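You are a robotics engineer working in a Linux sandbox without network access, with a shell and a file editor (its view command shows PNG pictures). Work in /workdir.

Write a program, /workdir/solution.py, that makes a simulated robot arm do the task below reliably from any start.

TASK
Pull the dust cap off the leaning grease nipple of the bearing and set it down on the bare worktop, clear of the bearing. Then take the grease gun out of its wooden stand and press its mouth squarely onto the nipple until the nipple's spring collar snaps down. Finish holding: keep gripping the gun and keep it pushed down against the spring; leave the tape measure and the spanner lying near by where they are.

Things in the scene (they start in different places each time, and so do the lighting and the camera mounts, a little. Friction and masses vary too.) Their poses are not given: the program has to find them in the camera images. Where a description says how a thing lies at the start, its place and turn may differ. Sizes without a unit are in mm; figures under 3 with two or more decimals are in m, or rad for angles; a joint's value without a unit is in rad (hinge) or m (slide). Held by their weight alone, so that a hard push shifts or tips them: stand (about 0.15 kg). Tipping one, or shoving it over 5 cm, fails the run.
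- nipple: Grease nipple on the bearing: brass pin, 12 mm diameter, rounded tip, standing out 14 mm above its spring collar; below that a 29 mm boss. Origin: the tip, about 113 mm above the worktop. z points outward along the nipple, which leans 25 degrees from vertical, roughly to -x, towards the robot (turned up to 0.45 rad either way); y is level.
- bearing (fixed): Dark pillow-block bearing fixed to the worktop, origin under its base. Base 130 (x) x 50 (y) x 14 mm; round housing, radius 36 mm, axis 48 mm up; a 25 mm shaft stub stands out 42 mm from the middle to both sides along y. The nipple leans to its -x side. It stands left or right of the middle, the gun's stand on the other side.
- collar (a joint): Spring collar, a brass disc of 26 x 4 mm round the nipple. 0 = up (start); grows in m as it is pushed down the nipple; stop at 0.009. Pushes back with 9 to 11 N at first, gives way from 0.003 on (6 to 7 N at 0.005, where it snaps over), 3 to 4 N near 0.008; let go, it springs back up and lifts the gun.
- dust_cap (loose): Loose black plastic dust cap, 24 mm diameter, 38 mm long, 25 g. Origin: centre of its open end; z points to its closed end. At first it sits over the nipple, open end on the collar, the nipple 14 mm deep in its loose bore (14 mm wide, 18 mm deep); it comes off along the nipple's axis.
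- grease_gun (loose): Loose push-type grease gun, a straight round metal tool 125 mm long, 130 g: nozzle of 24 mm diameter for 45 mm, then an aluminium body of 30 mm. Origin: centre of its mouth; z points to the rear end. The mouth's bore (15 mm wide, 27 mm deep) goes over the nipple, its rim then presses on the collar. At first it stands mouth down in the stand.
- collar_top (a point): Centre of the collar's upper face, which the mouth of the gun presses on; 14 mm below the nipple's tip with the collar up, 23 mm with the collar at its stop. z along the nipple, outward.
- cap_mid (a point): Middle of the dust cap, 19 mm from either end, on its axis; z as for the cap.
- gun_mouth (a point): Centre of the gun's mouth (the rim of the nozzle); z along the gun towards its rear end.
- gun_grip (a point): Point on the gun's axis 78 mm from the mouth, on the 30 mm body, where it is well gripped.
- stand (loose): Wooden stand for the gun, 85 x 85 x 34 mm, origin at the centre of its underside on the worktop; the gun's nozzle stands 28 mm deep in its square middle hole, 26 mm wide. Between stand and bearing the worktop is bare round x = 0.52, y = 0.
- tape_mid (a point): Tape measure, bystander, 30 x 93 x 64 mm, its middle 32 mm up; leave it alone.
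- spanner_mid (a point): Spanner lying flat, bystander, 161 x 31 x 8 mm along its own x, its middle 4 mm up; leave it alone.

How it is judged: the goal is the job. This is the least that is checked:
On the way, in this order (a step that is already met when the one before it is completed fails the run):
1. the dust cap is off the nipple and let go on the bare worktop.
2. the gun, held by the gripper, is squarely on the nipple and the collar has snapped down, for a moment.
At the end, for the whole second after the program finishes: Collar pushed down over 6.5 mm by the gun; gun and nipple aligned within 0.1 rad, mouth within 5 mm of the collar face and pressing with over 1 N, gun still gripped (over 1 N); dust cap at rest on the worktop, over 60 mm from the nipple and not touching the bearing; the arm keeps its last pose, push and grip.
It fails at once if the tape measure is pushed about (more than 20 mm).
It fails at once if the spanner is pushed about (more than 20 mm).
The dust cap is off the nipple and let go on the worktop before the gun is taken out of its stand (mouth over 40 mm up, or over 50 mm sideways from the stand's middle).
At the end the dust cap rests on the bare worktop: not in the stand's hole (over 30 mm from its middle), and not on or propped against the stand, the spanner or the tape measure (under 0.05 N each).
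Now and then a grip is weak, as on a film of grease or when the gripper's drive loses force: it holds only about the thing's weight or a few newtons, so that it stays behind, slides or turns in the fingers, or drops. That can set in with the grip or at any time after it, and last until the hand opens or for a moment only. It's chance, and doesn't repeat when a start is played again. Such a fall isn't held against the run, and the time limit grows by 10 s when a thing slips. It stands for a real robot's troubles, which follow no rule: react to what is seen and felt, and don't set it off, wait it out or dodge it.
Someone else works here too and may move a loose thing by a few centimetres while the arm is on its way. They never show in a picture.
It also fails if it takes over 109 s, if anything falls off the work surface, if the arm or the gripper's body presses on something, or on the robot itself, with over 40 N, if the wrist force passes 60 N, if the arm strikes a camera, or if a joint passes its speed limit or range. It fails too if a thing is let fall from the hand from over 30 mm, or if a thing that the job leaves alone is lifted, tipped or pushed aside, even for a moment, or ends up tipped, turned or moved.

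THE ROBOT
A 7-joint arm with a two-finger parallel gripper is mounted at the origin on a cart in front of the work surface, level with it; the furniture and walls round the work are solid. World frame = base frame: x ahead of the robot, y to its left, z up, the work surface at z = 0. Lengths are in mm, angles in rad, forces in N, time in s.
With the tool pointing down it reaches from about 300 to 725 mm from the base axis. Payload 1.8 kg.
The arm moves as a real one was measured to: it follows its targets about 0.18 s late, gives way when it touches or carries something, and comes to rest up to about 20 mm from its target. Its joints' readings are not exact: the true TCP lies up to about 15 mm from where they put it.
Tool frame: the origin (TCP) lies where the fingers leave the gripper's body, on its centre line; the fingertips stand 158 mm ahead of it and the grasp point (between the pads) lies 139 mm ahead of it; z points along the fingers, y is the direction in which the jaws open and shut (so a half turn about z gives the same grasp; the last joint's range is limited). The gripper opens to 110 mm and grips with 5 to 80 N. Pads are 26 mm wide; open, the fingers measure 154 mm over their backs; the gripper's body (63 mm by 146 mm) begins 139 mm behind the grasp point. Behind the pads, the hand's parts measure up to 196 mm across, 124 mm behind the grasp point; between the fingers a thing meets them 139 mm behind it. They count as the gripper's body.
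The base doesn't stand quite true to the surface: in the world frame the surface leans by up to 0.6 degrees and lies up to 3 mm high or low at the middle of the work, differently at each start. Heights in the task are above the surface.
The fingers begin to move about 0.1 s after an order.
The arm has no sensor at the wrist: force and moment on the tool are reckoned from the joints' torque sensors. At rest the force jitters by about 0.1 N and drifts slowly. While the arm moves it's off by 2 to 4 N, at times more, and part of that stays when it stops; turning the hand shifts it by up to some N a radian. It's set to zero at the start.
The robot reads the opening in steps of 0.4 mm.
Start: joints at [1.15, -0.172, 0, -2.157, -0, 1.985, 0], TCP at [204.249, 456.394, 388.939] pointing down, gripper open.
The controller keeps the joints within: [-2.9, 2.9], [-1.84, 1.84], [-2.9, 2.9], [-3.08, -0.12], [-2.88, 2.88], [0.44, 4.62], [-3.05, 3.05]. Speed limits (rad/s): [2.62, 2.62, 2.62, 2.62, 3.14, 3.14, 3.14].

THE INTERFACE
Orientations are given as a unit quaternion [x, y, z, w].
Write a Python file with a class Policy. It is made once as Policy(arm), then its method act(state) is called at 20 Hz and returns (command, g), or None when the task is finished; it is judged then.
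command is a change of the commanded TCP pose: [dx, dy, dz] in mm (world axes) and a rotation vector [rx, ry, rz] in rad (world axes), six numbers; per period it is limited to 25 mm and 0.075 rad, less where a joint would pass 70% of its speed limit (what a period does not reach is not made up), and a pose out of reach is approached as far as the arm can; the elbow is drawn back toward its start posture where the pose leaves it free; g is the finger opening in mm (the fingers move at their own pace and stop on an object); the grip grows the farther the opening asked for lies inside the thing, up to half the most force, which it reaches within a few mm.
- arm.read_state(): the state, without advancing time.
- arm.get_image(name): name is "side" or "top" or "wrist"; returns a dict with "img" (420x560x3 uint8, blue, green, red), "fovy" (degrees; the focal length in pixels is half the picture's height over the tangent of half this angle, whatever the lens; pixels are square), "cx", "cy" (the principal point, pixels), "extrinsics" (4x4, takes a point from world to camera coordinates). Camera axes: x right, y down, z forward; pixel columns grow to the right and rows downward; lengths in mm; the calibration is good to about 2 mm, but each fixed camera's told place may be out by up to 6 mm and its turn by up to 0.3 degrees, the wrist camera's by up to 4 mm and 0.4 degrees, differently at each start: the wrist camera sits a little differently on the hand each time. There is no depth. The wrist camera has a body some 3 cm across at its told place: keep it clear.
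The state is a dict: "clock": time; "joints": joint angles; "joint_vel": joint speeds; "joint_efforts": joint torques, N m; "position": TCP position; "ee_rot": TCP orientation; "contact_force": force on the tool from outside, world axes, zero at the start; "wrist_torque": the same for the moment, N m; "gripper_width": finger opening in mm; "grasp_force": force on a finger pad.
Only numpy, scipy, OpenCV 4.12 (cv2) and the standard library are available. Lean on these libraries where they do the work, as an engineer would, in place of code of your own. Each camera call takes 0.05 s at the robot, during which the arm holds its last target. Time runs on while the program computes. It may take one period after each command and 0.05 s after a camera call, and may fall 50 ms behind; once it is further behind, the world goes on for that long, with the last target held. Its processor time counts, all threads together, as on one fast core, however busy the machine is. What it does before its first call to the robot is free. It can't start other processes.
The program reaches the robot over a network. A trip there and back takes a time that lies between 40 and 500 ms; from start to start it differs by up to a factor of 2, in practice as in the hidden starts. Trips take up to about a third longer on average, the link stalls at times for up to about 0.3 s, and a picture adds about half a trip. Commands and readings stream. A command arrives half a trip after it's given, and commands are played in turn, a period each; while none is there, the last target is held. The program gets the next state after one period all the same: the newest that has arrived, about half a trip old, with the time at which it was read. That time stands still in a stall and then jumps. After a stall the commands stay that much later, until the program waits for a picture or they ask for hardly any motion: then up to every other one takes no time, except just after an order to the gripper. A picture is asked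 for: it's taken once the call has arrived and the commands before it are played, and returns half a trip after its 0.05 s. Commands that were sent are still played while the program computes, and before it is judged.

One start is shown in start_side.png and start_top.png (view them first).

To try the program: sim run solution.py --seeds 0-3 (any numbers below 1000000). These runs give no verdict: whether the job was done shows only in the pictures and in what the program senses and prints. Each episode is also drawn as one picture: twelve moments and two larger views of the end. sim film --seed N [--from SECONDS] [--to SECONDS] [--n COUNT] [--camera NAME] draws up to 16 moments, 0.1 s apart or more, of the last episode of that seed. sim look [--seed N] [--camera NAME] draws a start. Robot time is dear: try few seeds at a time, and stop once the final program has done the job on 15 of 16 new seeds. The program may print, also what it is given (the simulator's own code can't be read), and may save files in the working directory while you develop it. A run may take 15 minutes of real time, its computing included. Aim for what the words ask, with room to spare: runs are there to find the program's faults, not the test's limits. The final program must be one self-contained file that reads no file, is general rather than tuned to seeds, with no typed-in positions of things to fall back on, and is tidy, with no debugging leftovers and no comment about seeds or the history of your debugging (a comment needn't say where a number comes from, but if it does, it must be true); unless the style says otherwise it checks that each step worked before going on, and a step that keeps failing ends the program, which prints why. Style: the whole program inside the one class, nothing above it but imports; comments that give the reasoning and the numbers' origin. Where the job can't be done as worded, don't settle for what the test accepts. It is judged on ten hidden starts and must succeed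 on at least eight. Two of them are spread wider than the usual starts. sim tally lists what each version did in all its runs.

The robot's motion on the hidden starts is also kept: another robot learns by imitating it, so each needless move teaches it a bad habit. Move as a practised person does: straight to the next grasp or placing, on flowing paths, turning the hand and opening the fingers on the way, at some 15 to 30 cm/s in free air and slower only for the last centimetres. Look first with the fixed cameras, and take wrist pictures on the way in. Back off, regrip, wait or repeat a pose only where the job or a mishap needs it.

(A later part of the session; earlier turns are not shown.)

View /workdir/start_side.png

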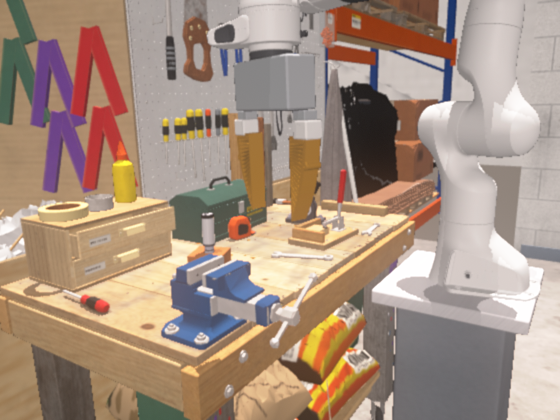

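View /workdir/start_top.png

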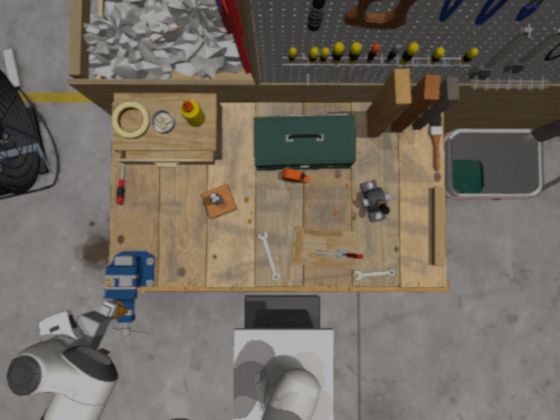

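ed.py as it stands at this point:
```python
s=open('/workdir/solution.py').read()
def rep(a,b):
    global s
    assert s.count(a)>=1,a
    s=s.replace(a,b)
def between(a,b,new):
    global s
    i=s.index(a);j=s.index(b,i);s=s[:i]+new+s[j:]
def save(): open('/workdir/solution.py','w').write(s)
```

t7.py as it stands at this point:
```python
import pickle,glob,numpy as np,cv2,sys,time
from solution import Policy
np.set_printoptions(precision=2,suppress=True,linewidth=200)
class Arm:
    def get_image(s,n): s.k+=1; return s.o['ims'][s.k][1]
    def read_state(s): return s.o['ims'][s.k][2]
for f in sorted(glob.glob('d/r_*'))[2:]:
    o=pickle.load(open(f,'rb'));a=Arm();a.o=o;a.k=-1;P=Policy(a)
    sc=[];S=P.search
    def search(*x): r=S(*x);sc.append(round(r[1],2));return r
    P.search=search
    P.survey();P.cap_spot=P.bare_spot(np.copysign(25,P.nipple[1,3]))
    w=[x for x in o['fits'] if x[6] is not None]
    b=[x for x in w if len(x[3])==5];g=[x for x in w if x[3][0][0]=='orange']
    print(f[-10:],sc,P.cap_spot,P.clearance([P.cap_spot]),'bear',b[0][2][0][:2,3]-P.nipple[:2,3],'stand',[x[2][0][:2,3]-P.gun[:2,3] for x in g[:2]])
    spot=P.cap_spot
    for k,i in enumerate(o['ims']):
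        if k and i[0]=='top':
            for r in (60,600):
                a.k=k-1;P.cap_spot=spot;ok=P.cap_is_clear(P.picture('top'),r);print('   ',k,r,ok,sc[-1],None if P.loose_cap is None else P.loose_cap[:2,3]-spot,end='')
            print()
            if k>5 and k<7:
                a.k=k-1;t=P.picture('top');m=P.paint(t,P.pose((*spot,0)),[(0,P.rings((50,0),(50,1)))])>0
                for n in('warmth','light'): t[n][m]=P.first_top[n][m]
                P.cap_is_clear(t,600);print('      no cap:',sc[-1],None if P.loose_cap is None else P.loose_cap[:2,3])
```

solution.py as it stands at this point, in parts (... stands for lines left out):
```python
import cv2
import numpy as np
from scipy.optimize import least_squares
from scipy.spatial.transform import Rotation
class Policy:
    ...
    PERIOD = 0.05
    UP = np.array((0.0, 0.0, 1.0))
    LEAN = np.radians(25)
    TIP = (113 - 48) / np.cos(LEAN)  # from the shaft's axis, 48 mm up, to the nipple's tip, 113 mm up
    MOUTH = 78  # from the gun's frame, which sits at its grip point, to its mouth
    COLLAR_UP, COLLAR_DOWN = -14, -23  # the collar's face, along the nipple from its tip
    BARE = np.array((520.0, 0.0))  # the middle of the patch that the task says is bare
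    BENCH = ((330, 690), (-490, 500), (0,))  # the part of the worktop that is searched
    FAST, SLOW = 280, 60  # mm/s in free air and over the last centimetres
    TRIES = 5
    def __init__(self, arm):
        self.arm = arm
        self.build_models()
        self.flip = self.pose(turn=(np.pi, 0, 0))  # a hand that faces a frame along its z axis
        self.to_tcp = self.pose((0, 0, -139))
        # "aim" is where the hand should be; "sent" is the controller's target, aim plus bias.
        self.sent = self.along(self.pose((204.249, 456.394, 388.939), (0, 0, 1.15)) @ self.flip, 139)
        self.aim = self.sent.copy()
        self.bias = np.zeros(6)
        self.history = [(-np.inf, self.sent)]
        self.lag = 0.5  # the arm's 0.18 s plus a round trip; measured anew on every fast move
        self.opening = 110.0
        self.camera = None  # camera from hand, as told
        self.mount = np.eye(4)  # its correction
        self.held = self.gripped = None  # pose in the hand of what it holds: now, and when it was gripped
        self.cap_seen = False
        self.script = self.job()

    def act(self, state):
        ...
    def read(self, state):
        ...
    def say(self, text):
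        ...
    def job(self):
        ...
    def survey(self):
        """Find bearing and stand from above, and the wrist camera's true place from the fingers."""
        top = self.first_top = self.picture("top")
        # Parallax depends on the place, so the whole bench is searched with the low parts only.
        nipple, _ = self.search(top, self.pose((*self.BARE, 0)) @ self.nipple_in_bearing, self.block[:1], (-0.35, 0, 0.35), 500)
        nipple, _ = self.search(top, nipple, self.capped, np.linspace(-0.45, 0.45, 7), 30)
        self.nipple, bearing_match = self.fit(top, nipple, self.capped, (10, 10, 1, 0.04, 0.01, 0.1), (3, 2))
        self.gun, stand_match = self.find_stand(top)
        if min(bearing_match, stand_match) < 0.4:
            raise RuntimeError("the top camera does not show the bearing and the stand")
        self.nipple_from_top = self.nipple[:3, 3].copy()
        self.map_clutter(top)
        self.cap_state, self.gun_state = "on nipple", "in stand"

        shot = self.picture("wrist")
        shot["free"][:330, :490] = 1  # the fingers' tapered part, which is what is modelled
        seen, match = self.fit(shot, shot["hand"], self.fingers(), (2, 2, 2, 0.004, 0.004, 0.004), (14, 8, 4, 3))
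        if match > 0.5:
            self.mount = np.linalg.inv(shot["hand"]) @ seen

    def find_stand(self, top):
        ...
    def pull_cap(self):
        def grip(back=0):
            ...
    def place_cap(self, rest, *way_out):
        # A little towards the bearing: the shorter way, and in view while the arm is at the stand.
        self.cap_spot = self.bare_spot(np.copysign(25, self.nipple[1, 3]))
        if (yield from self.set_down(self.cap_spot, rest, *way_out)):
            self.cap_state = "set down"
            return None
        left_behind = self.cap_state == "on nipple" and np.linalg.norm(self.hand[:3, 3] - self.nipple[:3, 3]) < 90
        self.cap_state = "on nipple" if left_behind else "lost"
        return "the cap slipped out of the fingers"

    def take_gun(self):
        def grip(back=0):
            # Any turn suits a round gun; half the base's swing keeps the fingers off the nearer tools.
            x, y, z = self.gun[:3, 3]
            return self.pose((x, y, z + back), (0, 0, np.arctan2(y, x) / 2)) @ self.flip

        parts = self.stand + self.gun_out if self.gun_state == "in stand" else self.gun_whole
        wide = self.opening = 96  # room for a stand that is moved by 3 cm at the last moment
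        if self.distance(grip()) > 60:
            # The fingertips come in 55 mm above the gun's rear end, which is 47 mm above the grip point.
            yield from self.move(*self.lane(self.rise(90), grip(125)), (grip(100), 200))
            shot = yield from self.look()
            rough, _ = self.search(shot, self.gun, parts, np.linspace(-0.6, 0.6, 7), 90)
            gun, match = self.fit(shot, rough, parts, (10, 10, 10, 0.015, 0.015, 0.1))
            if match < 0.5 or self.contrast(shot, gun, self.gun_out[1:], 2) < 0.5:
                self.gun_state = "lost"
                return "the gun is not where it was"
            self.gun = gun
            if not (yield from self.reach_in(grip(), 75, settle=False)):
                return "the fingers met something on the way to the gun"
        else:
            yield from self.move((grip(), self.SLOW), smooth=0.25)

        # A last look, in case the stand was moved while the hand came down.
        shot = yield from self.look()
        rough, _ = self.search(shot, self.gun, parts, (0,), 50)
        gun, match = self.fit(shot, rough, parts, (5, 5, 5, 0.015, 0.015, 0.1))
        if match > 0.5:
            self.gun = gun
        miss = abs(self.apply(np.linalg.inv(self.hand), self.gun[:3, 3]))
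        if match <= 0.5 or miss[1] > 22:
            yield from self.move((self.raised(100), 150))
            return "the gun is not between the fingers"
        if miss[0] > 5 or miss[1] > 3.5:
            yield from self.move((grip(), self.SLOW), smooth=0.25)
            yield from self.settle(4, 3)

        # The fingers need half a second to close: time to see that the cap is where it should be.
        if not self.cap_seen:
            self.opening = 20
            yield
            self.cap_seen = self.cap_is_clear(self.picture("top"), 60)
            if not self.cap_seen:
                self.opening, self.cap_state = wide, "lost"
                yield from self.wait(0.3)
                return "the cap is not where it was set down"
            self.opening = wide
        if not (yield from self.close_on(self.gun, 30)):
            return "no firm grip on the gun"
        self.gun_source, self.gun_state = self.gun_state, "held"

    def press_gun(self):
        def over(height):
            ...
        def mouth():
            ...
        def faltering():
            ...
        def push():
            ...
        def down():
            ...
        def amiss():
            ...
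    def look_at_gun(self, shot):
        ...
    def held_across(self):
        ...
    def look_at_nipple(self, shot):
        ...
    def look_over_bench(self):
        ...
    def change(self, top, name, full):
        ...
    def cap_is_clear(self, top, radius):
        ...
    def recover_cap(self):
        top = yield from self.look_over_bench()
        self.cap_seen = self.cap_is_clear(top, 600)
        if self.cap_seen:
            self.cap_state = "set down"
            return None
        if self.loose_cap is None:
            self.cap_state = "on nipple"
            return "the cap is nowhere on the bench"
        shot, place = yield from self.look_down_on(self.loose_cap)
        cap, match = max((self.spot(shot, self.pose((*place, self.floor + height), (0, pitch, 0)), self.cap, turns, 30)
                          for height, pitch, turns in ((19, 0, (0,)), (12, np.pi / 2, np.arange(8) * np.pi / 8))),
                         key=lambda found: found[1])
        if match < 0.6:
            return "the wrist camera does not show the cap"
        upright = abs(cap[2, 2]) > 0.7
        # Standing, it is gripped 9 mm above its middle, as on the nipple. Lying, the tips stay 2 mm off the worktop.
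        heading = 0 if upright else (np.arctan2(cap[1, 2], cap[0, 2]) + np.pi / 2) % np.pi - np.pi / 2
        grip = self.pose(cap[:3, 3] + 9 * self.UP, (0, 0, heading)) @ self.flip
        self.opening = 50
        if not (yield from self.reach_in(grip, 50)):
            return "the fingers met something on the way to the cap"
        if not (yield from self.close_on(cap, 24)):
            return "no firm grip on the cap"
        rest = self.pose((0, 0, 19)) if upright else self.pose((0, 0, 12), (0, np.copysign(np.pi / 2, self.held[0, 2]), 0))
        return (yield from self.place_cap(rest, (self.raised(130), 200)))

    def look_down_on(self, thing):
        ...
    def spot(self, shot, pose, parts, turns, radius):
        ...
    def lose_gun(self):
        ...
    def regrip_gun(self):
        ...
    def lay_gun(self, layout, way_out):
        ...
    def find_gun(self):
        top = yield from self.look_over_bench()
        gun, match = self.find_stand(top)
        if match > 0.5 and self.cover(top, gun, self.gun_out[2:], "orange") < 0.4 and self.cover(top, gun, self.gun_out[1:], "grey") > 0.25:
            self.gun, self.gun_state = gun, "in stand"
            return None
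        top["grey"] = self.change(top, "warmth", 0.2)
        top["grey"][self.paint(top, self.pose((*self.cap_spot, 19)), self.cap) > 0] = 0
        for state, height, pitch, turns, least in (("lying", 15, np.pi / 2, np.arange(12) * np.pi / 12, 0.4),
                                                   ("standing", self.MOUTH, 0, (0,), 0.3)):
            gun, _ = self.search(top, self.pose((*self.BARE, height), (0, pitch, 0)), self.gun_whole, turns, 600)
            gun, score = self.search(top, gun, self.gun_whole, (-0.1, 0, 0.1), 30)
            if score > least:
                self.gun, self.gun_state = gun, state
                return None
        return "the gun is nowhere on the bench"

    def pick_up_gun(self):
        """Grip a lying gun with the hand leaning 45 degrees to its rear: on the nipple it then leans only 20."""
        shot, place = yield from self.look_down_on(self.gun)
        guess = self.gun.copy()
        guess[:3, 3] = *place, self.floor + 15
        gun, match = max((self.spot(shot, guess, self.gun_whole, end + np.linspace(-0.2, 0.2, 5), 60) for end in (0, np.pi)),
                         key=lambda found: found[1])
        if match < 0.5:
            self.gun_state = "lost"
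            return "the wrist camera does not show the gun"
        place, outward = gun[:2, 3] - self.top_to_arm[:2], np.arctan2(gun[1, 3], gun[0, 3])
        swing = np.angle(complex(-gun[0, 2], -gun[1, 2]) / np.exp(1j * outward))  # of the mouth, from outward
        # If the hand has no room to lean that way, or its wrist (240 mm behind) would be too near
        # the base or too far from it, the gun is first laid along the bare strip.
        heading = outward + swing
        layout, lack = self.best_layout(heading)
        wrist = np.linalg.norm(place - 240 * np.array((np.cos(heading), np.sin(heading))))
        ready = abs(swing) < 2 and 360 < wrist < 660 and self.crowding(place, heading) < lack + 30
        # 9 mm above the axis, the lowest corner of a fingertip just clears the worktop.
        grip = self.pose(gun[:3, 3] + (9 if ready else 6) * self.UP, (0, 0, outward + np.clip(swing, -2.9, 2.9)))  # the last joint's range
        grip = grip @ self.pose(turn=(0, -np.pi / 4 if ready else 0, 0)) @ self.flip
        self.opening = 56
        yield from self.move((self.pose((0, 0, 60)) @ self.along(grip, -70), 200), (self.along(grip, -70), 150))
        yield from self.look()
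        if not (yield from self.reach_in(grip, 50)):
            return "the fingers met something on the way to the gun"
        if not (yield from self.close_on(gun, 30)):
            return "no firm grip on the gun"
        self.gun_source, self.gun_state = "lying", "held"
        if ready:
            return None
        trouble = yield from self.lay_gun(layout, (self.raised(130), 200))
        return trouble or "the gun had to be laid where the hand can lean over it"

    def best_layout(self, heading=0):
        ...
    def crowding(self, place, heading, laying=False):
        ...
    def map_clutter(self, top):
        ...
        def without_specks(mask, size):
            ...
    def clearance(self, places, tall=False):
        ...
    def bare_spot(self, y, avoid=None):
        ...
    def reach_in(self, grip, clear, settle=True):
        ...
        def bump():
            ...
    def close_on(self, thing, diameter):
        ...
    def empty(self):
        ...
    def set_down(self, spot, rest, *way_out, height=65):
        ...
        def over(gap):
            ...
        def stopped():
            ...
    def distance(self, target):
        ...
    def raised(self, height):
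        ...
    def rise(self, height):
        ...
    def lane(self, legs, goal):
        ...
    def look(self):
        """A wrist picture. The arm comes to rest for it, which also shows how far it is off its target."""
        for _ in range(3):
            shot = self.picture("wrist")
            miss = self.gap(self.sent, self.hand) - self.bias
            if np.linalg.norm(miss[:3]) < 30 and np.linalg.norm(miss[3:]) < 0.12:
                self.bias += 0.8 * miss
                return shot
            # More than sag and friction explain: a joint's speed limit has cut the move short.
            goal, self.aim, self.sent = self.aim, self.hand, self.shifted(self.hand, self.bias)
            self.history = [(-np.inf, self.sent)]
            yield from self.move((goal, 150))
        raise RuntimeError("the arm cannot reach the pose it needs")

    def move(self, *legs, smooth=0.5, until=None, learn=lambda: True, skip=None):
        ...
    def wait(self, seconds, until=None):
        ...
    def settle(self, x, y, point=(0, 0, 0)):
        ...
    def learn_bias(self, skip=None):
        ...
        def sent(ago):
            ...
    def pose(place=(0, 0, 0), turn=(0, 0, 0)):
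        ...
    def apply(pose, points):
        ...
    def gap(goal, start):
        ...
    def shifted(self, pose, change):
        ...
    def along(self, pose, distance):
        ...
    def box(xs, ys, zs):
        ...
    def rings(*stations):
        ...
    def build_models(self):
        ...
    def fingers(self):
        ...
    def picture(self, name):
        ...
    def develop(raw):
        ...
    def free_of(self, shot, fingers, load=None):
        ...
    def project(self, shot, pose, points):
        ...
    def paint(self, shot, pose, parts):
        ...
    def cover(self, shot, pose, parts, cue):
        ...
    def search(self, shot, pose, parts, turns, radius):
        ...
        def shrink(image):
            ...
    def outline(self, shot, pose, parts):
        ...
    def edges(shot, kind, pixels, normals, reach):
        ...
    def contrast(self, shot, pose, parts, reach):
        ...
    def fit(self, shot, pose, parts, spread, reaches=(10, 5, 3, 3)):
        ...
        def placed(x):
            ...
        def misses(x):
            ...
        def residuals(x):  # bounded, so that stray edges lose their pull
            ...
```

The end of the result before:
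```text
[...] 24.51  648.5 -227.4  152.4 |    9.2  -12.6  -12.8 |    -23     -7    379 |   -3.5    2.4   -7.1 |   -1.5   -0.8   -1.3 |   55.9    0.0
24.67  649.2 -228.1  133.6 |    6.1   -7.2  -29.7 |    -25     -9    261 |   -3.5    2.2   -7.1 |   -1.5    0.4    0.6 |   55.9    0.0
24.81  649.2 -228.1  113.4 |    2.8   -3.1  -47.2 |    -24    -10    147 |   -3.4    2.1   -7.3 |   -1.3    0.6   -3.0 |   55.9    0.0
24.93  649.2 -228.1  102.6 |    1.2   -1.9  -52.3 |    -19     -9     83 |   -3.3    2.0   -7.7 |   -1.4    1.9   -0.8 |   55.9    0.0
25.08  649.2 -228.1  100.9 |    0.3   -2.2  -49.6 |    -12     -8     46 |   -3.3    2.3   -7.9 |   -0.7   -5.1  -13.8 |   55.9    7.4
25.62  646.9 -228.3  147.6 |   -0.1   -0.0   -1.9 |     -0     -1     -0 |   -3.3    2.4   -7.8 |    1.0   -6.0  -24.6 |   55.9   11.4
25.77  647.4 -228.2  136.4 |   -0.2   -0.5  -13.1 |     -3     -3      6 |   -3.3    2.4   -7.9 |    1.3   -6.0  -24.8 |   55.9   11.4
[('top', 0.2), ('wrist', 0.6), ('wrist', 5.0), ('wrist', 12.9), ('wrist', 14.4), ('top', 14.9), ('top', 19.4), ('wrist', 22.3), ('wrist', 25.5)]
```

```bash
cd /workdir; python3 - <<'E'
from ed import *
rep('''            # More than sag and friction explain: a joint's speed limit has cut the move short.
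            goal, self.aim, self.sent = self.aim, self.hand, self.shifted(self.hand, self.bias)
''','''            # More than sag and friction explain: something is in the way, or a joint's speed limit cut the move short.
            if np.linalg.norm(self.force) > 15:
                yield from self.move((self.pose((0, 0, 40)) @ self.hand, 150), learn=None)
                raise RuntimeError("something is in the hand's way")
            goal, self.aim, self.sent = self.aim, self.hand, self.shifted(self.hand, self.bias)
''')
rep('''        # If the hand has no room to lean''','''        if self.clearance([place], tall=True)[0] < 28:
            raise RuntimeError("the gun lies against something tall, with no room for a finger")
        # If the hand has no room to lean''')
rep('''        # 9 mm above the axis, the lowest corner of a fingertip just clears the worktop.
        grip = self.pose(gun[:3, 3] + (9 if ready else 6) * self.UP,''','''        # The pads only reach well past the gun's axis with their tips on the worktop, so aim 4 mm into it.
        grip = self.pose(gun[:3, 3] + (4 if ready else 0) * self.UP,''')
rep('''Lying, the tips stay 2 mm off the worktop.''','''Lying, the fingertips touch the worktop.''')
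rep("cap[:3, 3] + 9 * self.UP","cap[:3, 3] + (9 if upright else 5) * self.UP")
rep('''            # The fingertips come in 55 mm above the gun's rear end, which is 47 mm above the grip point.
            yield from self.move(*self.lane(self.rise(90), grip(125)), (grip(100), 200))
''','''            # The open fingers must be above the gun's end (131 mm up) before they are within 120 mm of it.
            way = np.linalg.norm(self.gun[:2, 3] - self.aim[:2, 3])
            yield from self.move(*self.lane(self.rise(np.interp(way, (120, 260), (175, 90))), grip(125)), (grip(100), 200))
''')
rep('''        # A little towards the bearing: the shorter way, and in view while the arm is at the stand.
        self.cap_spot = self.bare_spot(np.copysign(25, self.nipple[1, 3]))
''','')
rep('''        self.cap_state, self.gun_state = "on nipple", "in stand"
''','''        # A little towards the bearing: the shorter way, and in view while the arm is at the stand.
        self.cap_spot = self.bare_spot(np.copysign(25, self.nipple[1, 3]))
''')
rep('''        self.cap_seen = False
''','''        self.cap_state, self.gun_state = "on nipple", "in stand"
        self.gun_source = self.gun_state  # how the gun was when it was last gripped
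        self.cap_seen = False  # whether the top camera has confirmed where the cap rests
''')
rep("self.nipple[:3, 3]) < 90","self.nipple[:3, 3]) < 110")
rep('self.cover(top, gun, self.gun_out[2:], "orange") < 0.4 and self.cover(top, gun, self.gun_out[1:], "grey") > 0.25','self.cover(top, gun, self.gun_out[2:], "orange") < 0.4')
save()
E
python3 t7.py 2>/dev/null| grep pkl | sed 's/array//g' | cut -c1-170; cat solution.py
```

```text
449580.pkl [0.61, 0.68, 0.58, 0.67] [520. -25.] [91.34] bear [  7.49 -12.14] stand [([13.75, -9.22]), ([12.48, -7.4 ])]
452027.pkl [0.6, 0.71, 0.66, 0.72] [520.  25.] [90.14] bear [8.99 4.51] stand [([-0.69, -7.27]), ([-0.23, -5.33])]
465335.pkl [0.61, 0.71, 0.65, 0.75] [520. -25.] [77.22] bear [ -4.99 -13.02] stand [([  2.34, -10.79]), ([ 1.21, -8.54])]
473750.pkl [0.58, 0.66, 0.69, 0.73] [520. -25.] [84.79] bear [  2.8 -12.5] stand [([ 8.31, -8.39]), ([ 6.87, -6.49])]
502802.pkl [0.45, 0.52, 0.54, 0.62] [520.  25.] [64.42] bear [7.12 1.02] stand [([-2.57, -5.93]), ([-1.63, -4.04])]
538568.pkl [0.64, 0.7, 0.7, 0.75] [520. -25.] [109.5] bear [ -6.33 -10.56] stand [([ 6.38, -9.35]), ([ 5.26, -7.3 ])]
546610.pkl [0.63, 0.66, 0.68, 0.76] [530.  25.] [58.12] bear [7.21 3.47] stand [([-0.36, -8.68]), ([ 0.7, -6.4])]
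550079.pkl [0.59, 0.69, 0.66, 0.74] [515. -60.] [56.44] bear [ -2.95 -11.87] stand [([ 3.82, -8.85]), ([ 3.78, -8.7 ])]
817020.pkl [0.61, 0.68, 0.58, 0.67] [520. -25.] [91.34] bear [  7.4  -12.07] stand [([13.79, -9.35]), ([12.46, -7.38])]
818786.pkl [0.6, 0.71, 0.66, 0.72] [520.  25.] [90.14] bear [8.69 4.24] stand [([-0.71, -7.29]), ([-0.3 , -5.29])]
819693.pkl [0.58, 0.69, 0.62, 0.74] [520. -25.] [64.49] bear [  3.57 -10.96] stand [([  8.9 , -12.32]), ([  7.36, -10.74])]
821644.pkl [0.45, 0.52, 0.54, 0.62] [520.  25.] [64.42] bear [6.89 0.86] stand [([-2.58, -5.92]), ([-1.69, -4.02])]
869492.pkl [0.63, 0.74, 0.7, 0.73] [515. -15.] [54.66] bear [ 5.09 -9.07] stand [([17.07, -7.65]), ([15.7 , -5.44])]
871631.pkl [0.6, 0.71, 0.64, 0.71] [520. -25.] [98.54] bear [ -4.6  -15.89] stand [([  7.06, -12.81]), ([  5.84, -11.21])]
874090.pkl [0.55, 0.61, 0.63, 0.69] [520. -25.] [76.] bear [ -3.5  -11.27] stand [([  4.17, -11.45]), ([ 2.63, -9.3 ])]
901482.pkl [0.62, 0.71, 0.61, 0.78] [520. -25.] [112.12] bear [ -2.76 -15.65] stand [([ 11.1 , -13.77]), ([ 11.02, -13.64])]
024742.pkl [0.62, 0.71, 0.61, 0.78] [520. -25.] [112.12] bear [ -2.76 -15.64] stand [([ 11.08, -13.77]), ([  9.36, -12.25])]
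025596.pkl [0.41, 0.45, 0.58, 0.66] [520.  25.] [60.34] bear [ 9.34 -7.11] stand [([ -2.41, -15.83]), ([ -1.14, -14.28])]
162154.pkl [0.59, 0.68, 0.66, 0.75] [520. -25.] [56.78] bear [ 2.63 -3.27] stand [([12.41, -4.41]), ([11.15, -2.63])]
280399.pkl [0.28, 0.31, 0.65, 0.79] [520.  25.] [90.53] bear [16.17 -8.13] stand [([  6.39, -16.79]), ([  6.53, -14.67])]
472684.pkl [0.62, 0.71, 0.61, 0.78] [520. -25.] [112.12] bear [ -2.77 -15.65] stand [([ 11.08, -13.78]), ([  9.36, -12.26])]
473710.pkl [0.41, 0.45, 0.58, 0.66] [520.  25.] [60.34] bear [ 9.34 -7.08] stand [([ -2.37, -15.85]), ([ -1.11, -14.24])]
475817.pkl [0.63, 0.7, 0.64, 0.75] [520. -25.] [89.95] bear [ -3.75 -18.35] stand [([  5.22, -12.56]), ([  3.91, -10.62])]
import cv2
import numpy as np
from scipy.optimize import least_squares
from scipy.spatial.transform import Rotation


class Policy:
    """Takes the dust cap off a grease nipple, then presses a grease gun onto the nipple.

    Things are found by fitting their known outlines to the pictures: roughly in the top camera,
    then closely in the wrist camera, whose answer carries the arm's own error and so cancels it.
    Poses are 4x4 matrices in mm. The hand's frame is the tool frame moved to the grasp point.
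    The job is a generator that yields once per control period.
    """

    PERIOD = 0.05
    UP = np.array((0.0, 0.0, 1.0))
    LEAN = np.radians(25)
    TIP = (113 - 48) / np.cos(LEAN)  # from the shaft's axis, 48 mm up, to the nipple's tip, 113 mm up
    MOUTH = 78  # from the gun's frame, which sits at its grip point, to its mouth
    COLLAR_UP, COLLAR_DOWN = -14, -23  # the collar's face, along the nipple from its tip
    BARE = np.array((520.0, 0.0))  # the middle of the patch that the task says is bare
    BENCH = ((330, 690), (-490, 500), (0,))  # the part of the worktop that is searched
    FAST, SLOW = 280, 60  # mm/s in free air and over the last centimetres
    TRIES = 5

    def __init__(self, arm):
        self.arm = arm
        self.build_models()
        self.flip = self.pose(turn=(np.pi, 0, 0))  # a hand that faces a frame along its z axis
        self.to_tcp = self.pose((0, 0, -139))
        # "aim" is where the hand should be; "sent" is the controller's target, aim plus bias.
        self.sent = self.along(self.pose((204.249, 456.394, 388.939), (0, 0, 1.15)) @ self.flip, 139)
        self.aim = self.sent.copy()
        self.bias = np.zeros(6)
        self.history = [(-np.inf, self.sent)]
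        self.lag = 0.5  # the arm's 0.18 s plus a round trip; measured anew on every fast move
        self.opening = 110.0
        self.camera = None  # camera from hand, as told
        self.mount = np.eye(4)  # its correction
        self.held = self.gripped = None  # pose in the hand of what it holds: now, and when it was gripped
        self.cap_state, self.gun_state = "on nipple", "in stand"
        self.gun_source = self.gun_state  # how the gun was when it was last gripped
        self.cap_seen = False  # whether the top camera has confirmed where the cap rests
        self.script = self.job()

    def act(self, state):
        self.read(state)
        try:
            next(self.script)
        except StopIteration:
            return None
        except RuntimeError as reason:
            self.say(f"giving up: {reason}")
            return None
        before = self.sent @ self.to_tcp
        change = self.gap(self.shifted(self.aim, self.bias) @ self.to_tcp, before)
        # Stay inside the limits of 25 mm and 0.075 rad, since what is cut off is not made up.
        change /= max(1, np.linalg.norm(change[:3]) / 22, np.linalg.norm(change[3:]) / 0.06)
        self.sent = self.along(self.shifted(before, change), 139)
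        self.history = self.history[-60:] + [(self.clock, self.sent)]
        return change, self.opening

    def read(self, state):
        self.clock, self.width, self.squeeze = state["clock"], state["gripper_width"], state["grasp_force"]
        self.force = np.array(state["contact_force"])
        self.hand = self.along(self.pose(state["position"], Rotation.from_quat(state["ee_rot"]).as_rotvec()), 139)

    def say(self, text):
        print(f"{self.clock:5.1f} s  {text}")

    # ---------------------------------------------------------------- the job

    def job(self):
        """Do whichever step is due. A step returns None, or says what went wrong and is tried afresh."""
        self.survey()
        failures = {}
        while True:
            if self.cap_state != "set down":
                step = self.pull_cap if self.cap_state == "on nipple" else self.recover_cap
            else:
                step = {"in stand": self.take_gun, "standing": self.take_gun, "held": self.press_gun,
                        "badly held": self.regrip_gun, "lost": self.find_gun, "lying": self.pick_up_gun}[self.gun_state]
            if self.clock > 105:
                raise RuntimeError("out of time")
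            trouble = yield from step()
            if trouble:
                self.say(trouble)
                failures[step] = failures.get(step, 0) + 1
                if failures[step] >= self.TRIES:
                    raise RuntimeError(f"{step.__name__} failed {self.TRIES} times")
            elif step == self.press_gun:
                return

    def survey(self):
        """Find bearing and stand from above, and the wrist camera's true place from the fingers."""
        top = self.first_top = self.picture("top")
        # Parallax depends on the place, so the whole bench is searched with the low parts only.
        nipple, _ = self.search(top, self.pose((*self.BARE, 0)) @ self.nipple_in_bearing, self.block[:1], (-0.35, 0, 0.35), 500)
        nipple, _ = self.search(top, nipple, self.capped, np.linspace(-0.45, 0.45, 7), 30)
        self.nipple, bearing_match = self.fit(top, nipple, self.capped, (10, 10, 1, 0.04, 0.01, 0.1), (3, 2))
        self.gun, stand_match = self.find_stand(top)
        if min(bearing_match, stand_match) < 0.4:
            raise RuntimeError("the top camera does not show the bearing and the stand")
        self.nipple_from_top = self.nipple[:3, 3].copy()
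        self.map_clutter(top)
        # A little towards the bearing: the shorter way, and in view while the arm is at the stand.
        self.cap_spot = self.bare_spot(np.copysign(25, self.nipple[1, 3]))

        shot = self.picture("wrist")
        shot["free"][:330, :490] = 1  # the fingers' tapered part, which is what is modelled
        seen, match = self.fit(shot, shot["hand"], self.fingers(), (2, 2, 2, 0.004, 0.004, 0.004), (14, 8, 4, 3))
        if match > 0.5:
            self.mount = np.linalg.inv(shot["hand"]) @ seen

    def find_stand(self, top):
        """Pose of a gun in the stand, which takes the nozzle down to 6 mm above the worktop."""
        gun, _ = self.search(top, self.pose((*self.BARE, 6 + self.MOUTH)), self.stand, (-0.5, 0, 0.5), 500)
        gun, _ = self.search(top, gun, self.stand + self.gun_out, (-0.25, 0, 0.25), 30)
        return self.fit(top, gun, self.stand + self.gun_out, (10, 10, 1, 0.01, 0.01, 0.1), (3, 2))

    def pull_cap(self):
        def grip(back=0):
            """On the cap's upper half, along its axis; the fingertips stay 9 mm above the collar."""
            return self.along(self.nipple, 14 + back) @ self.flip

        self.opening = 60
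        # Coming in from 145 mm out keeps the fingertips above the bench's tallest tools (195 mm).
        legs = [(grip(145), self.FAST)] if self.distance(grip(80)) > 200 else []
        yield from self.move(*legs, (grip(80), 200))
        shot = yield from self.look()
        rough, _ = self.search(shot, self.nipple, self.capped, (0,), 50)
        nipple, match = self.fit(shot, rough, self.capped, (10, 10, 10, 0.04, 0.015, 0.08))
        if match < 0.45:
            return "the wrist camera does not show the bearing"
        self.nipple = nipple
        self.top_to_arm = nipple[:3, 3] - self.nipple_from_top
        self.floor = nipple[2, 3] - 113
        if self.cover(shot, nipple, self.collar, "yellow") > 0.6:
            self.cap_state = "lost"
            return "the cap is not on the nipple"
        if not (yield from self.reach_in(grip(), 50)):
            return "the fingers met something on the way to the cap"
        if not (yield from self.close_on(self.along(nipple, self.COLLAR_UP + 19), 24)):
            return "no firm grip on the cap"
        # 55 mm along the axis: the cap is free after 14, and fingers that slip are off it after 29.
        return (yield from self.place_cap(self.pose((0, 0, 19)), (grip(20), 90), (grip(55), 160)))

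    def place_cap(self, rest, *way_out):
        if (yield from self.set_down(self.cap_spot, rest, *way_out)):
            self.cap_state = "set down"
            return None
        left_behind = self.cap_state == "on nipple" and np.linalg.norm(self.hand[:3, 3] - self.nipple[:3, 3]) < 110
        self.cap_state = "on nipple" if left_behind else "lost"
        return "the cap slipped out of the fingers"

    def take_gun(self):
        def grip(back=0):
            # Any turn suits a round gun; half the base's swing keeps the fingers off the nearer tools.
            x, y, z = self.gun[:3, 3]
            return self.pose((x, y, z + back), (0, 0, np.arctan2(y, x) / 2)) @ self.flip

        parts = self.stand + self.gun_out if self.gun_state == "in stand" else self.gun_whole
        wide = self.opening = 96  # room for a stand that is moved by 3 cm at the last moment
        if self.distance(grip()) > 60:
            # The open fingers must be above the gun's end (131 mm up) before they are within 120 mm of it.
            way = np.linalg.norm(self.gun[:2, 3] - self.aim[:2, 3])
            yield from self.move(*self.lane(self.rise(np.interp(way, (120, 260), (175, 90))), grip(125)), (grip(100), 200))
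            shot = yield from self.look()
            rough, _ = self.search(shot, self.gun, parts, np.linspace(-0.6, 0.6, 7), 90)
            gun, match = self.fit(shot, rough, parts, (10, 10, 10, 0.015, 0.015, 0.1))
            if match < 0.5 or self.contrast(shot, gun, self.gun_out[1:], 2) < 0.5:
                self.gun_state = "lost"
                return "the gun is not where it was"
            self.gun = gun
            if not (yield from self.reach_in(grip(), 75, settle=False)):
                return "the fingers met something on the way to the gun"
        else:
            yield from self.move((grip(), self.SLOW), smooth=0.25)

        # A last look, in case the stand was moved while the hand came down.
        shot = yield from self.look()
        rough, _ = self.search(shot, self.gun, parts, (0,), 50)
        gun, match = self.fit(shot, rough, parts, (5, 5, 5, 0.015, 0.015, 0.1))
        if match > 0.5:
            self.gun = gun
        miss = abs(self.apply(np.linalg.inv(self.hand), self.gun[:3, 3]))
        if match <= 0.5 or miss[1] > 22:
            yield from self.move((self.raised(100), 150))
            return "the gun is not between the fingers"
        if miss[0] > 5 or miss[1] > 3.5:
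            yield from self.move((grip(), self.SLOW), smooth=0.25)
            yield from self.settle(4, 3)

        # The fingers need half a second to close: time to see that the cap is where it should be.
        if not self.cap_seen:
            self.opening = 20
            yield
            self.cap_seen = self.cap_is_clear(self.picture("top"), 60)
            if not self.cap_seen:
                self.opening, self.cap_state = wide, "lost"
                yield from self.wait(0.3)
                return "the cap is not where it was set down"
            self.opening = wide
        if not (yield from self.close_on(self.gun, 30)):
            return "no firm grip on the gun"
        self.gun_source, self.gun_state = self.gun_state, "held"

    def press_gun(self):
        def over(height):
            """The hand's pose that puts the mouth on the nipple's axis, this far beyond its tip."""
            return self.along(self.nipple, self.MOUTH + height) @ np.linalg.inv(self.held)

        def mouth():
            return self.apply(np.linalg.inv(self.nipple) @ self.hand @ self.held, (0, 0, -self.MOUTH))

        def faltering():
            """The gun is gone; or the grip fades while the nozzle, 28 mm deep, can still go back in its hole."""
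            return self.empty() or self.squeeze < 15 and self.distance(start) < 20

        start = self.aim
        # Straight up, 105 mm from the stand: a gun that stays behind has left the fingers by then, so
        # the stand is never dragged. Coming in at 75 mm over the nipple leaves room for a gun that has slid.
        if self.distance(over(40)) > 60:
            lift = [(self.raised(25), 110), (self.raised(max(40, self.floor + 190 - self.aim[2, 3])), 220)]
            if not (yield from self.move(*self.lane(lift, over(75)), (over(40), 130), until=faltering, learn=None)):
                if self.empty():
                    return self.lose_gun()
< truncated lines 252-628 >
...      start = self.aim
        knots = np.array([np.zeros(6)] + [self.gap(pose, start) for pose, _ in legs])
        steps = np.diff(knots, axis=0)
        spans = np.maximum(np.linalg.norm(steps[:, :3], axis=1) / [speed for _, speed in legs],
                           np.linalg.norm(steps[:, 3:], axis=1) / 0.9)  # rad/s
        times = np.r_[0, np.cumsum(spans + 1e-3)]
        window = np.hanning(round(smooth / self.PERIOD) + 2)[1:-1]
        ticks = self.PERIOD * np.arange(2 - len(window), np.ceil(times[-1] / self.PERIOD) + len(window))
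        for point in np.column_stack([np.convolve(np.interp(ticks, times, column), window / window.sum(), "valid")
                                      for column in knots.T]):
            if until and until():
                return False
            self.aim = self.shifted(start, point)
            if learn and learn():
                self.learn_bias(skip)
            yield
        return True

    def wait(self, seconds, until=None):
        end = self.clock + seconds
        while not (until and until()):
            if self.clock >= end:
                return False
            yield
        return True

    def settle(self, x, y, point=(0, 0, 0)):
        """Go on correcting until a point of the hand is within x and y of its aim, in the hand's axes."""
        end = self.clock + self.lag + 1.2
        while self.clock < end:
            if np.all(abs(self.apply(np.linalg.inv(self.aim) @ self.hand, point) - point) < (x, y, 12)):
                return
            self.learn_bias()
            yield

    def learn_bias(self, skip=None):
        """Learn how far the arm stays off its target, through sag and friction, to aim off by as much.

        The reading is compared with the target one lag ago. While the target moves, a miss along
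        its way tells the lag rather than the bias, and a miss across it counts less with speed.
        """
        def sent(ago):
            return next((pose for time, pose in reversed(self.history) if time <= self.clock - ago), self.history[0][1])

        lever = np.repeat((1, 150), 3)  # mm per rad, to weigh turns against shifts
        miss = (self.gap(sent(self.lag), self.hand) - self.bias) * lever
        way = self.gap(sent(self.lag - 0.2), sent(self.lag + 0.2)) * lever
        length = np.linalg.norm(way)
        if length > 70:
            self.lag = np.clip(self.lag + 0.15 * 0.4 * (miss @ way) / length ** 2, 0.2, 1.0)
        miss -= way * (miss @ way) / (length ** 2 + 6 ** 2)
        if skip is not None:
            miss[:3] -= skip * (miss[:3] @ skip)
        gain = 0.12 / (1 + (length / 35) ** 2)
        self.bias = np.clip(self.bias * lever + gain * miss, -20, 20) / lever

    # ---------------------------------------------------------------- geometry

    @staticmethod
    def pose(place=(0, 0, 0), turn=(0, 0, 0)):
        matrix = np.eye(4)
        matrix[:3, :3] = Rotation.from_rotvec(turn).as_matrix()
        matrix[:3, 3] = place
        return matrix

    @staticmethod
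    def apply(pose, points):
        return np.asarray(points, float) @ pose[:3, :3].T + pose[:3, 3]

    @staticmethod
    def gap(goal, start):
        """Shift and rotation vector, in world axes, that lead from start to goal."""
        return np.r_[goal[:3, 3] - start[:3, 3], Rotation.from_matrix(goal[:3, :3] @ start[:3, :3].T).as_rotvec()]

    def shifted(self, pose, change):
        moved = self.pose(pose[:3, 3] + change[:3], change[3:])
        moved[:3, :3] = moved[:3, :3] @ pose[:3, :3]
        return moved

    def along(self, pose, distance):
        return pose @ self.pose((0, 0, distance))

    @staticmethod
    def box(xs, ys, zs):
        return np.array([(x, y, z) for x in xs for y in ys for z in zs], float)

    @staticmethod
    def rings(*stations):
        turn = np.linspace(0, 2 * np.pi, 32, endpoint=False)
        return np.vstack([np.c_[r * np.cos(turn), r * np.sin(turn), np.full(32, z)] for r, z in stations])

    def build_models(self):
        """A model lists convex parts from back to front, each with the colour cue that sets it off.

        Sizes are the task's, a little less where wrist pictures show edges to be rounded or faceted;
        the housing's width and the gun's black end ring are read from those pictures too.
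        The bearing is given in the nipple's frame, the stand in the gun's.
        """
        self.nipple_in_bearing = self.along(self.pose((0, 0, 48), (0, -self.LEAN, 0)), self.TIP)
        base = np.linalg.inv(self.nipple_in_bearing)
        shaft = base @ self.pose((0, 0, 48), (np.pi / 2, 0, 0))
        self.block = [("grey", self.apply(base, self.box((-65, 65), (-25, 25), (0, 12)))),
                      ("grey", self.apply(shaft, self.rings((12.3, -41.5), (12.3, 41.5)))),
                      ("grey", self.apply(shaft, self.rings((33.7, -23), (35.7, -21), (35.7, 21), (33.7, 23))))]
        self.collar = [("yellow", self.rings((12.8, -18), (12.8, -14)))]
        self.capped = self.block + self.collar + [("dark", self.rings((12, -14), (12, 24)))]
        self.cap = [("dull", self.rings((12, -19), (12, 19)))]
        body = [("grey", self.rings((14.8, -33), (14.8, 44))), ("dark", self.rings((14.8, 39), (14.8, 46)))]
        self.gun_whole = [("grey", self.rings((11.8, -78), (11.8, -33)))] + body
        self.gun_out = [("grey", self.rings((12, -50), (12, -33)))] + body  # what shows above the stand
        self.stand = [("orange", self.box((-42.5, 42.5), (-42.5, 42.5), (-84, -50)))]

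    def fingers(self):
        """Two wedges, 26 mm wide, as (place along the tool, thickness) fitted to wrist pictures."""
        profile = ((19, 0), (19, 0.2), (-14, 17.6), (-47, 29.5), (-81, 37.6), (-81, 0))
        return [("yellow", np.array([(x, side * (self.width / 2 + back), z) for x in (-13, 13) for z, back in profile]))
                for side in (-1, 1)]

    # ---------------------------------------------------------------- vision

    def picture(self, name):
        raw = self.arm.get_image(name)
        self.read(self.arm.read_state())
        shot = self.develop(raw)
        if name == "wrist":
            if self.camera is None:  # the first one is taken with the arm at rest
                self.camera = shot["E"] @ self.hand
            shot["hand"] = np.linalg.inv(shot["E"]) @ self.camera  # the hand at the moment of the picture
            shot["E"] = self.camera @ self.mount @ np.linalg.inv(shot["hand"])
            shot["free"] = self.free_of(shot, self.fingers())
        else:
            shot["bench"] = self.paint(shot, np.eye(4), [(None, self.box(*self.BENCH))])
            shot["free"] = np.ones_like(shot["bench"])
            for cue in ("grey", "orange"):
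                shot[cue] *= shot["bench"]
        return shot

    @staticmethod
    def develop(raw):
        """Cues from 0 to 1. Ratios of colours are the same in sun and shadow.

        In logarithms, wood has red over blue by about 0.35 and metal by 0; red over green is 0.15
        for wood, 0.4 for the stand and more for the tape; green over blue is over 0.6 for brass.
        """
        colour = raw["img"].astype(np.float32)
        blue, green, red = cv2.split(cv2.log(cv2.GaussianBlur(colour, (0, 0), 0.7) + 6))
        focal = colour.shape[0] / 2 / np.tan(np.radians(raw["fovy"]) / 2)
        grey = np.clip((0.3 - (red - blue)) / 0.3, 0, 1) * (red - green > -0.25)
        dark = np.clip((4.6 - green) / 1.2, 0, 1)
        return {"K": np.array([[focal, 0, raw["cx"]], [0, focal, raw["cy"]], [0, 0, 1]]),
                "E": np.array(raw["extrinsics"]), "colour": colour, "warmth": red - blue, "light": green,
                "grey": grey, "dark": dark,
                "dull": np.maximum(grey * np.clip((4.9 - green) / 0.4, 0, 1), dark),  # black things: gloss lightens them, and glare tints them
                "orange": np.clip((red - green - 0.18) / 0.17, 0, 1) * (red - green < 0.6),
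                "yellow": np.clip((green - blue - 0.1) / 0.6, 0, 1),
                "painted": abs(red - green - 0.2) > 0.4}

    def free_of(self, shot, fingers, load=None):
        """Mask of the wrist picture that the hand and its load leave in view."""
        hidden = self.paint(shot, shot["hand"], fingers)
        if load:
            hidden |= self.paint(shot, shot["hand"] @ self.held, load)
        hidden[365 if len(fingers) == 1 else 335:] = 1  # the gripper's body and the fingers' roots
        return 1 - cv2.dilate(hidden, np.ones((7, 7)))

    def project(self, shot, pose, points):
        rays = self.apply(shot["E"] @ pose, points) @ shot["K"].T
        return rays[:, :2] / np.maximum(rays[:, 2:], 1)

    def paint(self, shot, pose, parts):
        mask = np.zeros(shot["grey"].shape, np.uint8)
        for _, points in parts:
            hull = cv2.convexHull(np.round(self.project(shot, pose, points) * 8).astype(np.int32))
            cv2.fillConvexPoly(mask, hull, 1, shift=3)
        return mask

    def cover(self, shot, pose, parts, cue):
        """Mean of a cue over what shows of the parts."""
        return cv2.mean(shot[cue], self.paint(shot, pose, parts) & shot["free"])[0]

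    def search(self, shot, pose, parts, turns, radius):
        """Slide and turn the silhouette over the worktop; best is full of its cue with none round it."""
        def shrink(image):
            return cv2.copyMakeBorder(cv2.resize(image, None, fx=0.5, fy=0.5, interpolation=cv2.INTER_AREA),
                                      *[60] * 4, cv2.BORDER_CONSTANT)

        kind = parts[0][0]
        cue = shrink((shot[kind] - 0.5) * shot["free"])
        camera = np.linalg.inv(shot["E"])
        origin = self.project(shot, pose, [(0, 0, 0)])[0]
        scale = shot["K"][0, 0] / self.apply(shot["E"], pose[:3, 3])[2] / 2
        span, band = int(radius * scale), max(2, int(8 * scale))
        found, best = pose, -1
        for turn in turns:
            trial = self.shifted(pose, np.array((0, 0, 0, 0, 0, turn)))
            body = self.paint(shot, trial, parts)
            if kind == "orange":
                body &= 1 - self.paint(shot, trial, parts[1:])
            body = shrink(body)
            if not body.any():
                continue
            halo = cv2.dilate(body, np.ones((2 * band + 1,) * 2)) - body
            u, v, w, h = cv2.boundingRect(halo)
            template = (body / body.sum() - halo / halo.sum())[v:v + h, u:u + w].astype(np.float32)
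            left, top = max(u - span, 0), max(v - span, 0)
            _, score, _, (du, dv) = cv2.minMaxLoc(cv2.matchTemplate(cue[top:v + h + span, left:u + w + span], template, cv2.TM_CCORR))
            if score > best:
                ray = camera[:3, :3] @ np.linalg.solve(shot["K"], np.r_[origin + 2 * np.array((left + du - u, top + dv - v)), 1])
                trial[:3, 3] = camera[:3, 3] + ray * (pose[2, 3] - camera[2, 3]) / ray[2]
                found, best = trial, score
        return found, best

    def outline(self, shot, pose, parts):
        """For each part: its cue, model points every 3 pixels of its visible outline, and their normals."""
        covers = [cv2.dilate(self.paint(shot, pose, [part]), np.ones((3, 3))) for part in parts]
        rows, columns = shot["free"].shape
        for i, (kind, points) in enumerate(parts):
            pixels = self.project(shot, pose, points)
            ring = cv2.convexHull(pixels.astype(np.float32), returnPoints=False).ravel()
            ring = np.r_[ring, ring[0]]
            sides = np.diff(pixels[ring], axis=0)
            lengths = np.linalg.norm(sides, axis=1) + 1e-9
            run = np.r_[0, np.cumsum(lengths)]
            marks = np.arange(1.5, min(run[-1], 3000), 3)
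            spots = np.column_stack([np.interp(marks, run, column) for column in points[ring].T])
            normals = (sides / lengths[:, None])[np.searchsorted(run, marks) - 1][:, ::-1] * (1, -1)
            u, v = np.round(self.project(shot, pose, spots)).astype(int).T
            keep = (u > 2) & (v > 2) & (u < columns - 3) & (v < rows - 3)
            u, v = u * keep, v * keep
            keep &= shot["free"][v, u] > 0
            for j, cover in enumerate(covers):
                if j > i or j < i and parts[j][0] == kind:  # hidden, or no contrast
                    keep &= cover[v, u] == 0
            if keep.any():
                yield kind, spots[keep], normals[keep]

    @staticmethod
    def edges(shot, kind, pixels, normals, reach):
        """Along each normal, where the cue falls most, and whether it falls clearly.

        Cues are not linear in the blur, so the raw colour's gradient gives the fraction of a pixel.
        """
        offsets = np.arange(-reach - 1, reach + 1.1, 0.5)
        grid = (pixels[:, None] + normals[:, None] * offsets[:, None]).astype(np.float32)
        cue, colour = (cv2.remap(shot[name], grid, None, cv2.INTER_LINEAR, borderMode=cv2.BORDER_REPLICATE)
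                       for name in (kind, "colour"))
        offsets = offsets[2:-2]
        fall = cue[:, :-4] - cue[:, 4:]
        best = np.argmax(fall * (1 - 0.5 * (offsets / reach) ** 2), axis=1)
        weight = np.sum((colour[:, 1:-3] - colour[:, 3:-1]) ** 2, axis=2) * (abs(offsets - offsets[best, None]) < 1.8) + 1e-9
        return pixels + normals * (weight @ offsets / weight.sum(axis=1))[:, None], fall[np.arange(len(best)), best] > 0.12

    def contrast(self, shot, pose, parts, reach):
        """Share of the outline that has an edge within reach: a quick way to rank guesses."""
        clear = [self.edges(shot, kind, self.project(shot, pose, spots), normals, reach)[1]
                 for kind, spots, normals in self.outline(shot, pose, parts)]
        return np.concatenate(clear).mean() if clear else 0

    def fit(self, shot, pose, parts, spread, reaches=(10, 5, 3, 3)):
        """Pull the outline onto the edges within shrinking reaches (pixels).

        `spread` says how far the pose may be out, in mm and rad about its own axes.
        Returns the pose and the share of the outline that lies on an edge.
        """
        def placed(x):
            return pose @ self.pose(x[:3] * spread[:3], x[3:] * spread[3:])

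        def misses(x):
            return np.sum((self.project(shot, placed(x), spots) - marks) * normals, axis=1)

        def residuals(x):  # bounded, so that stray edges lose their pull
            miss = misses(x)[clear]
            return np.r_[0.5 * miss / (1 + 2 * abs(miss) / reach), x]

        x = np.zeros(6)
        for reach in reaches:
            found = [(spots, normals, *self.edges(shot, kind, self.project(shot, placed(x), spots), normals, reach))
                     for kind, spots, normals in self.outline(shot, placed(x), parts)]
            if not found:
                return pose, 0.0
            spots, normals, marks, clear = (np.concatenate(column) for column in zip(*found))
            x = least_squares(residuals, x, method="lm", max_nfev=40, ftol=1e-3).x
        return placed(x), np.sum(clear & (abs(misses(x)) < 1.5)) / len(clear)
```

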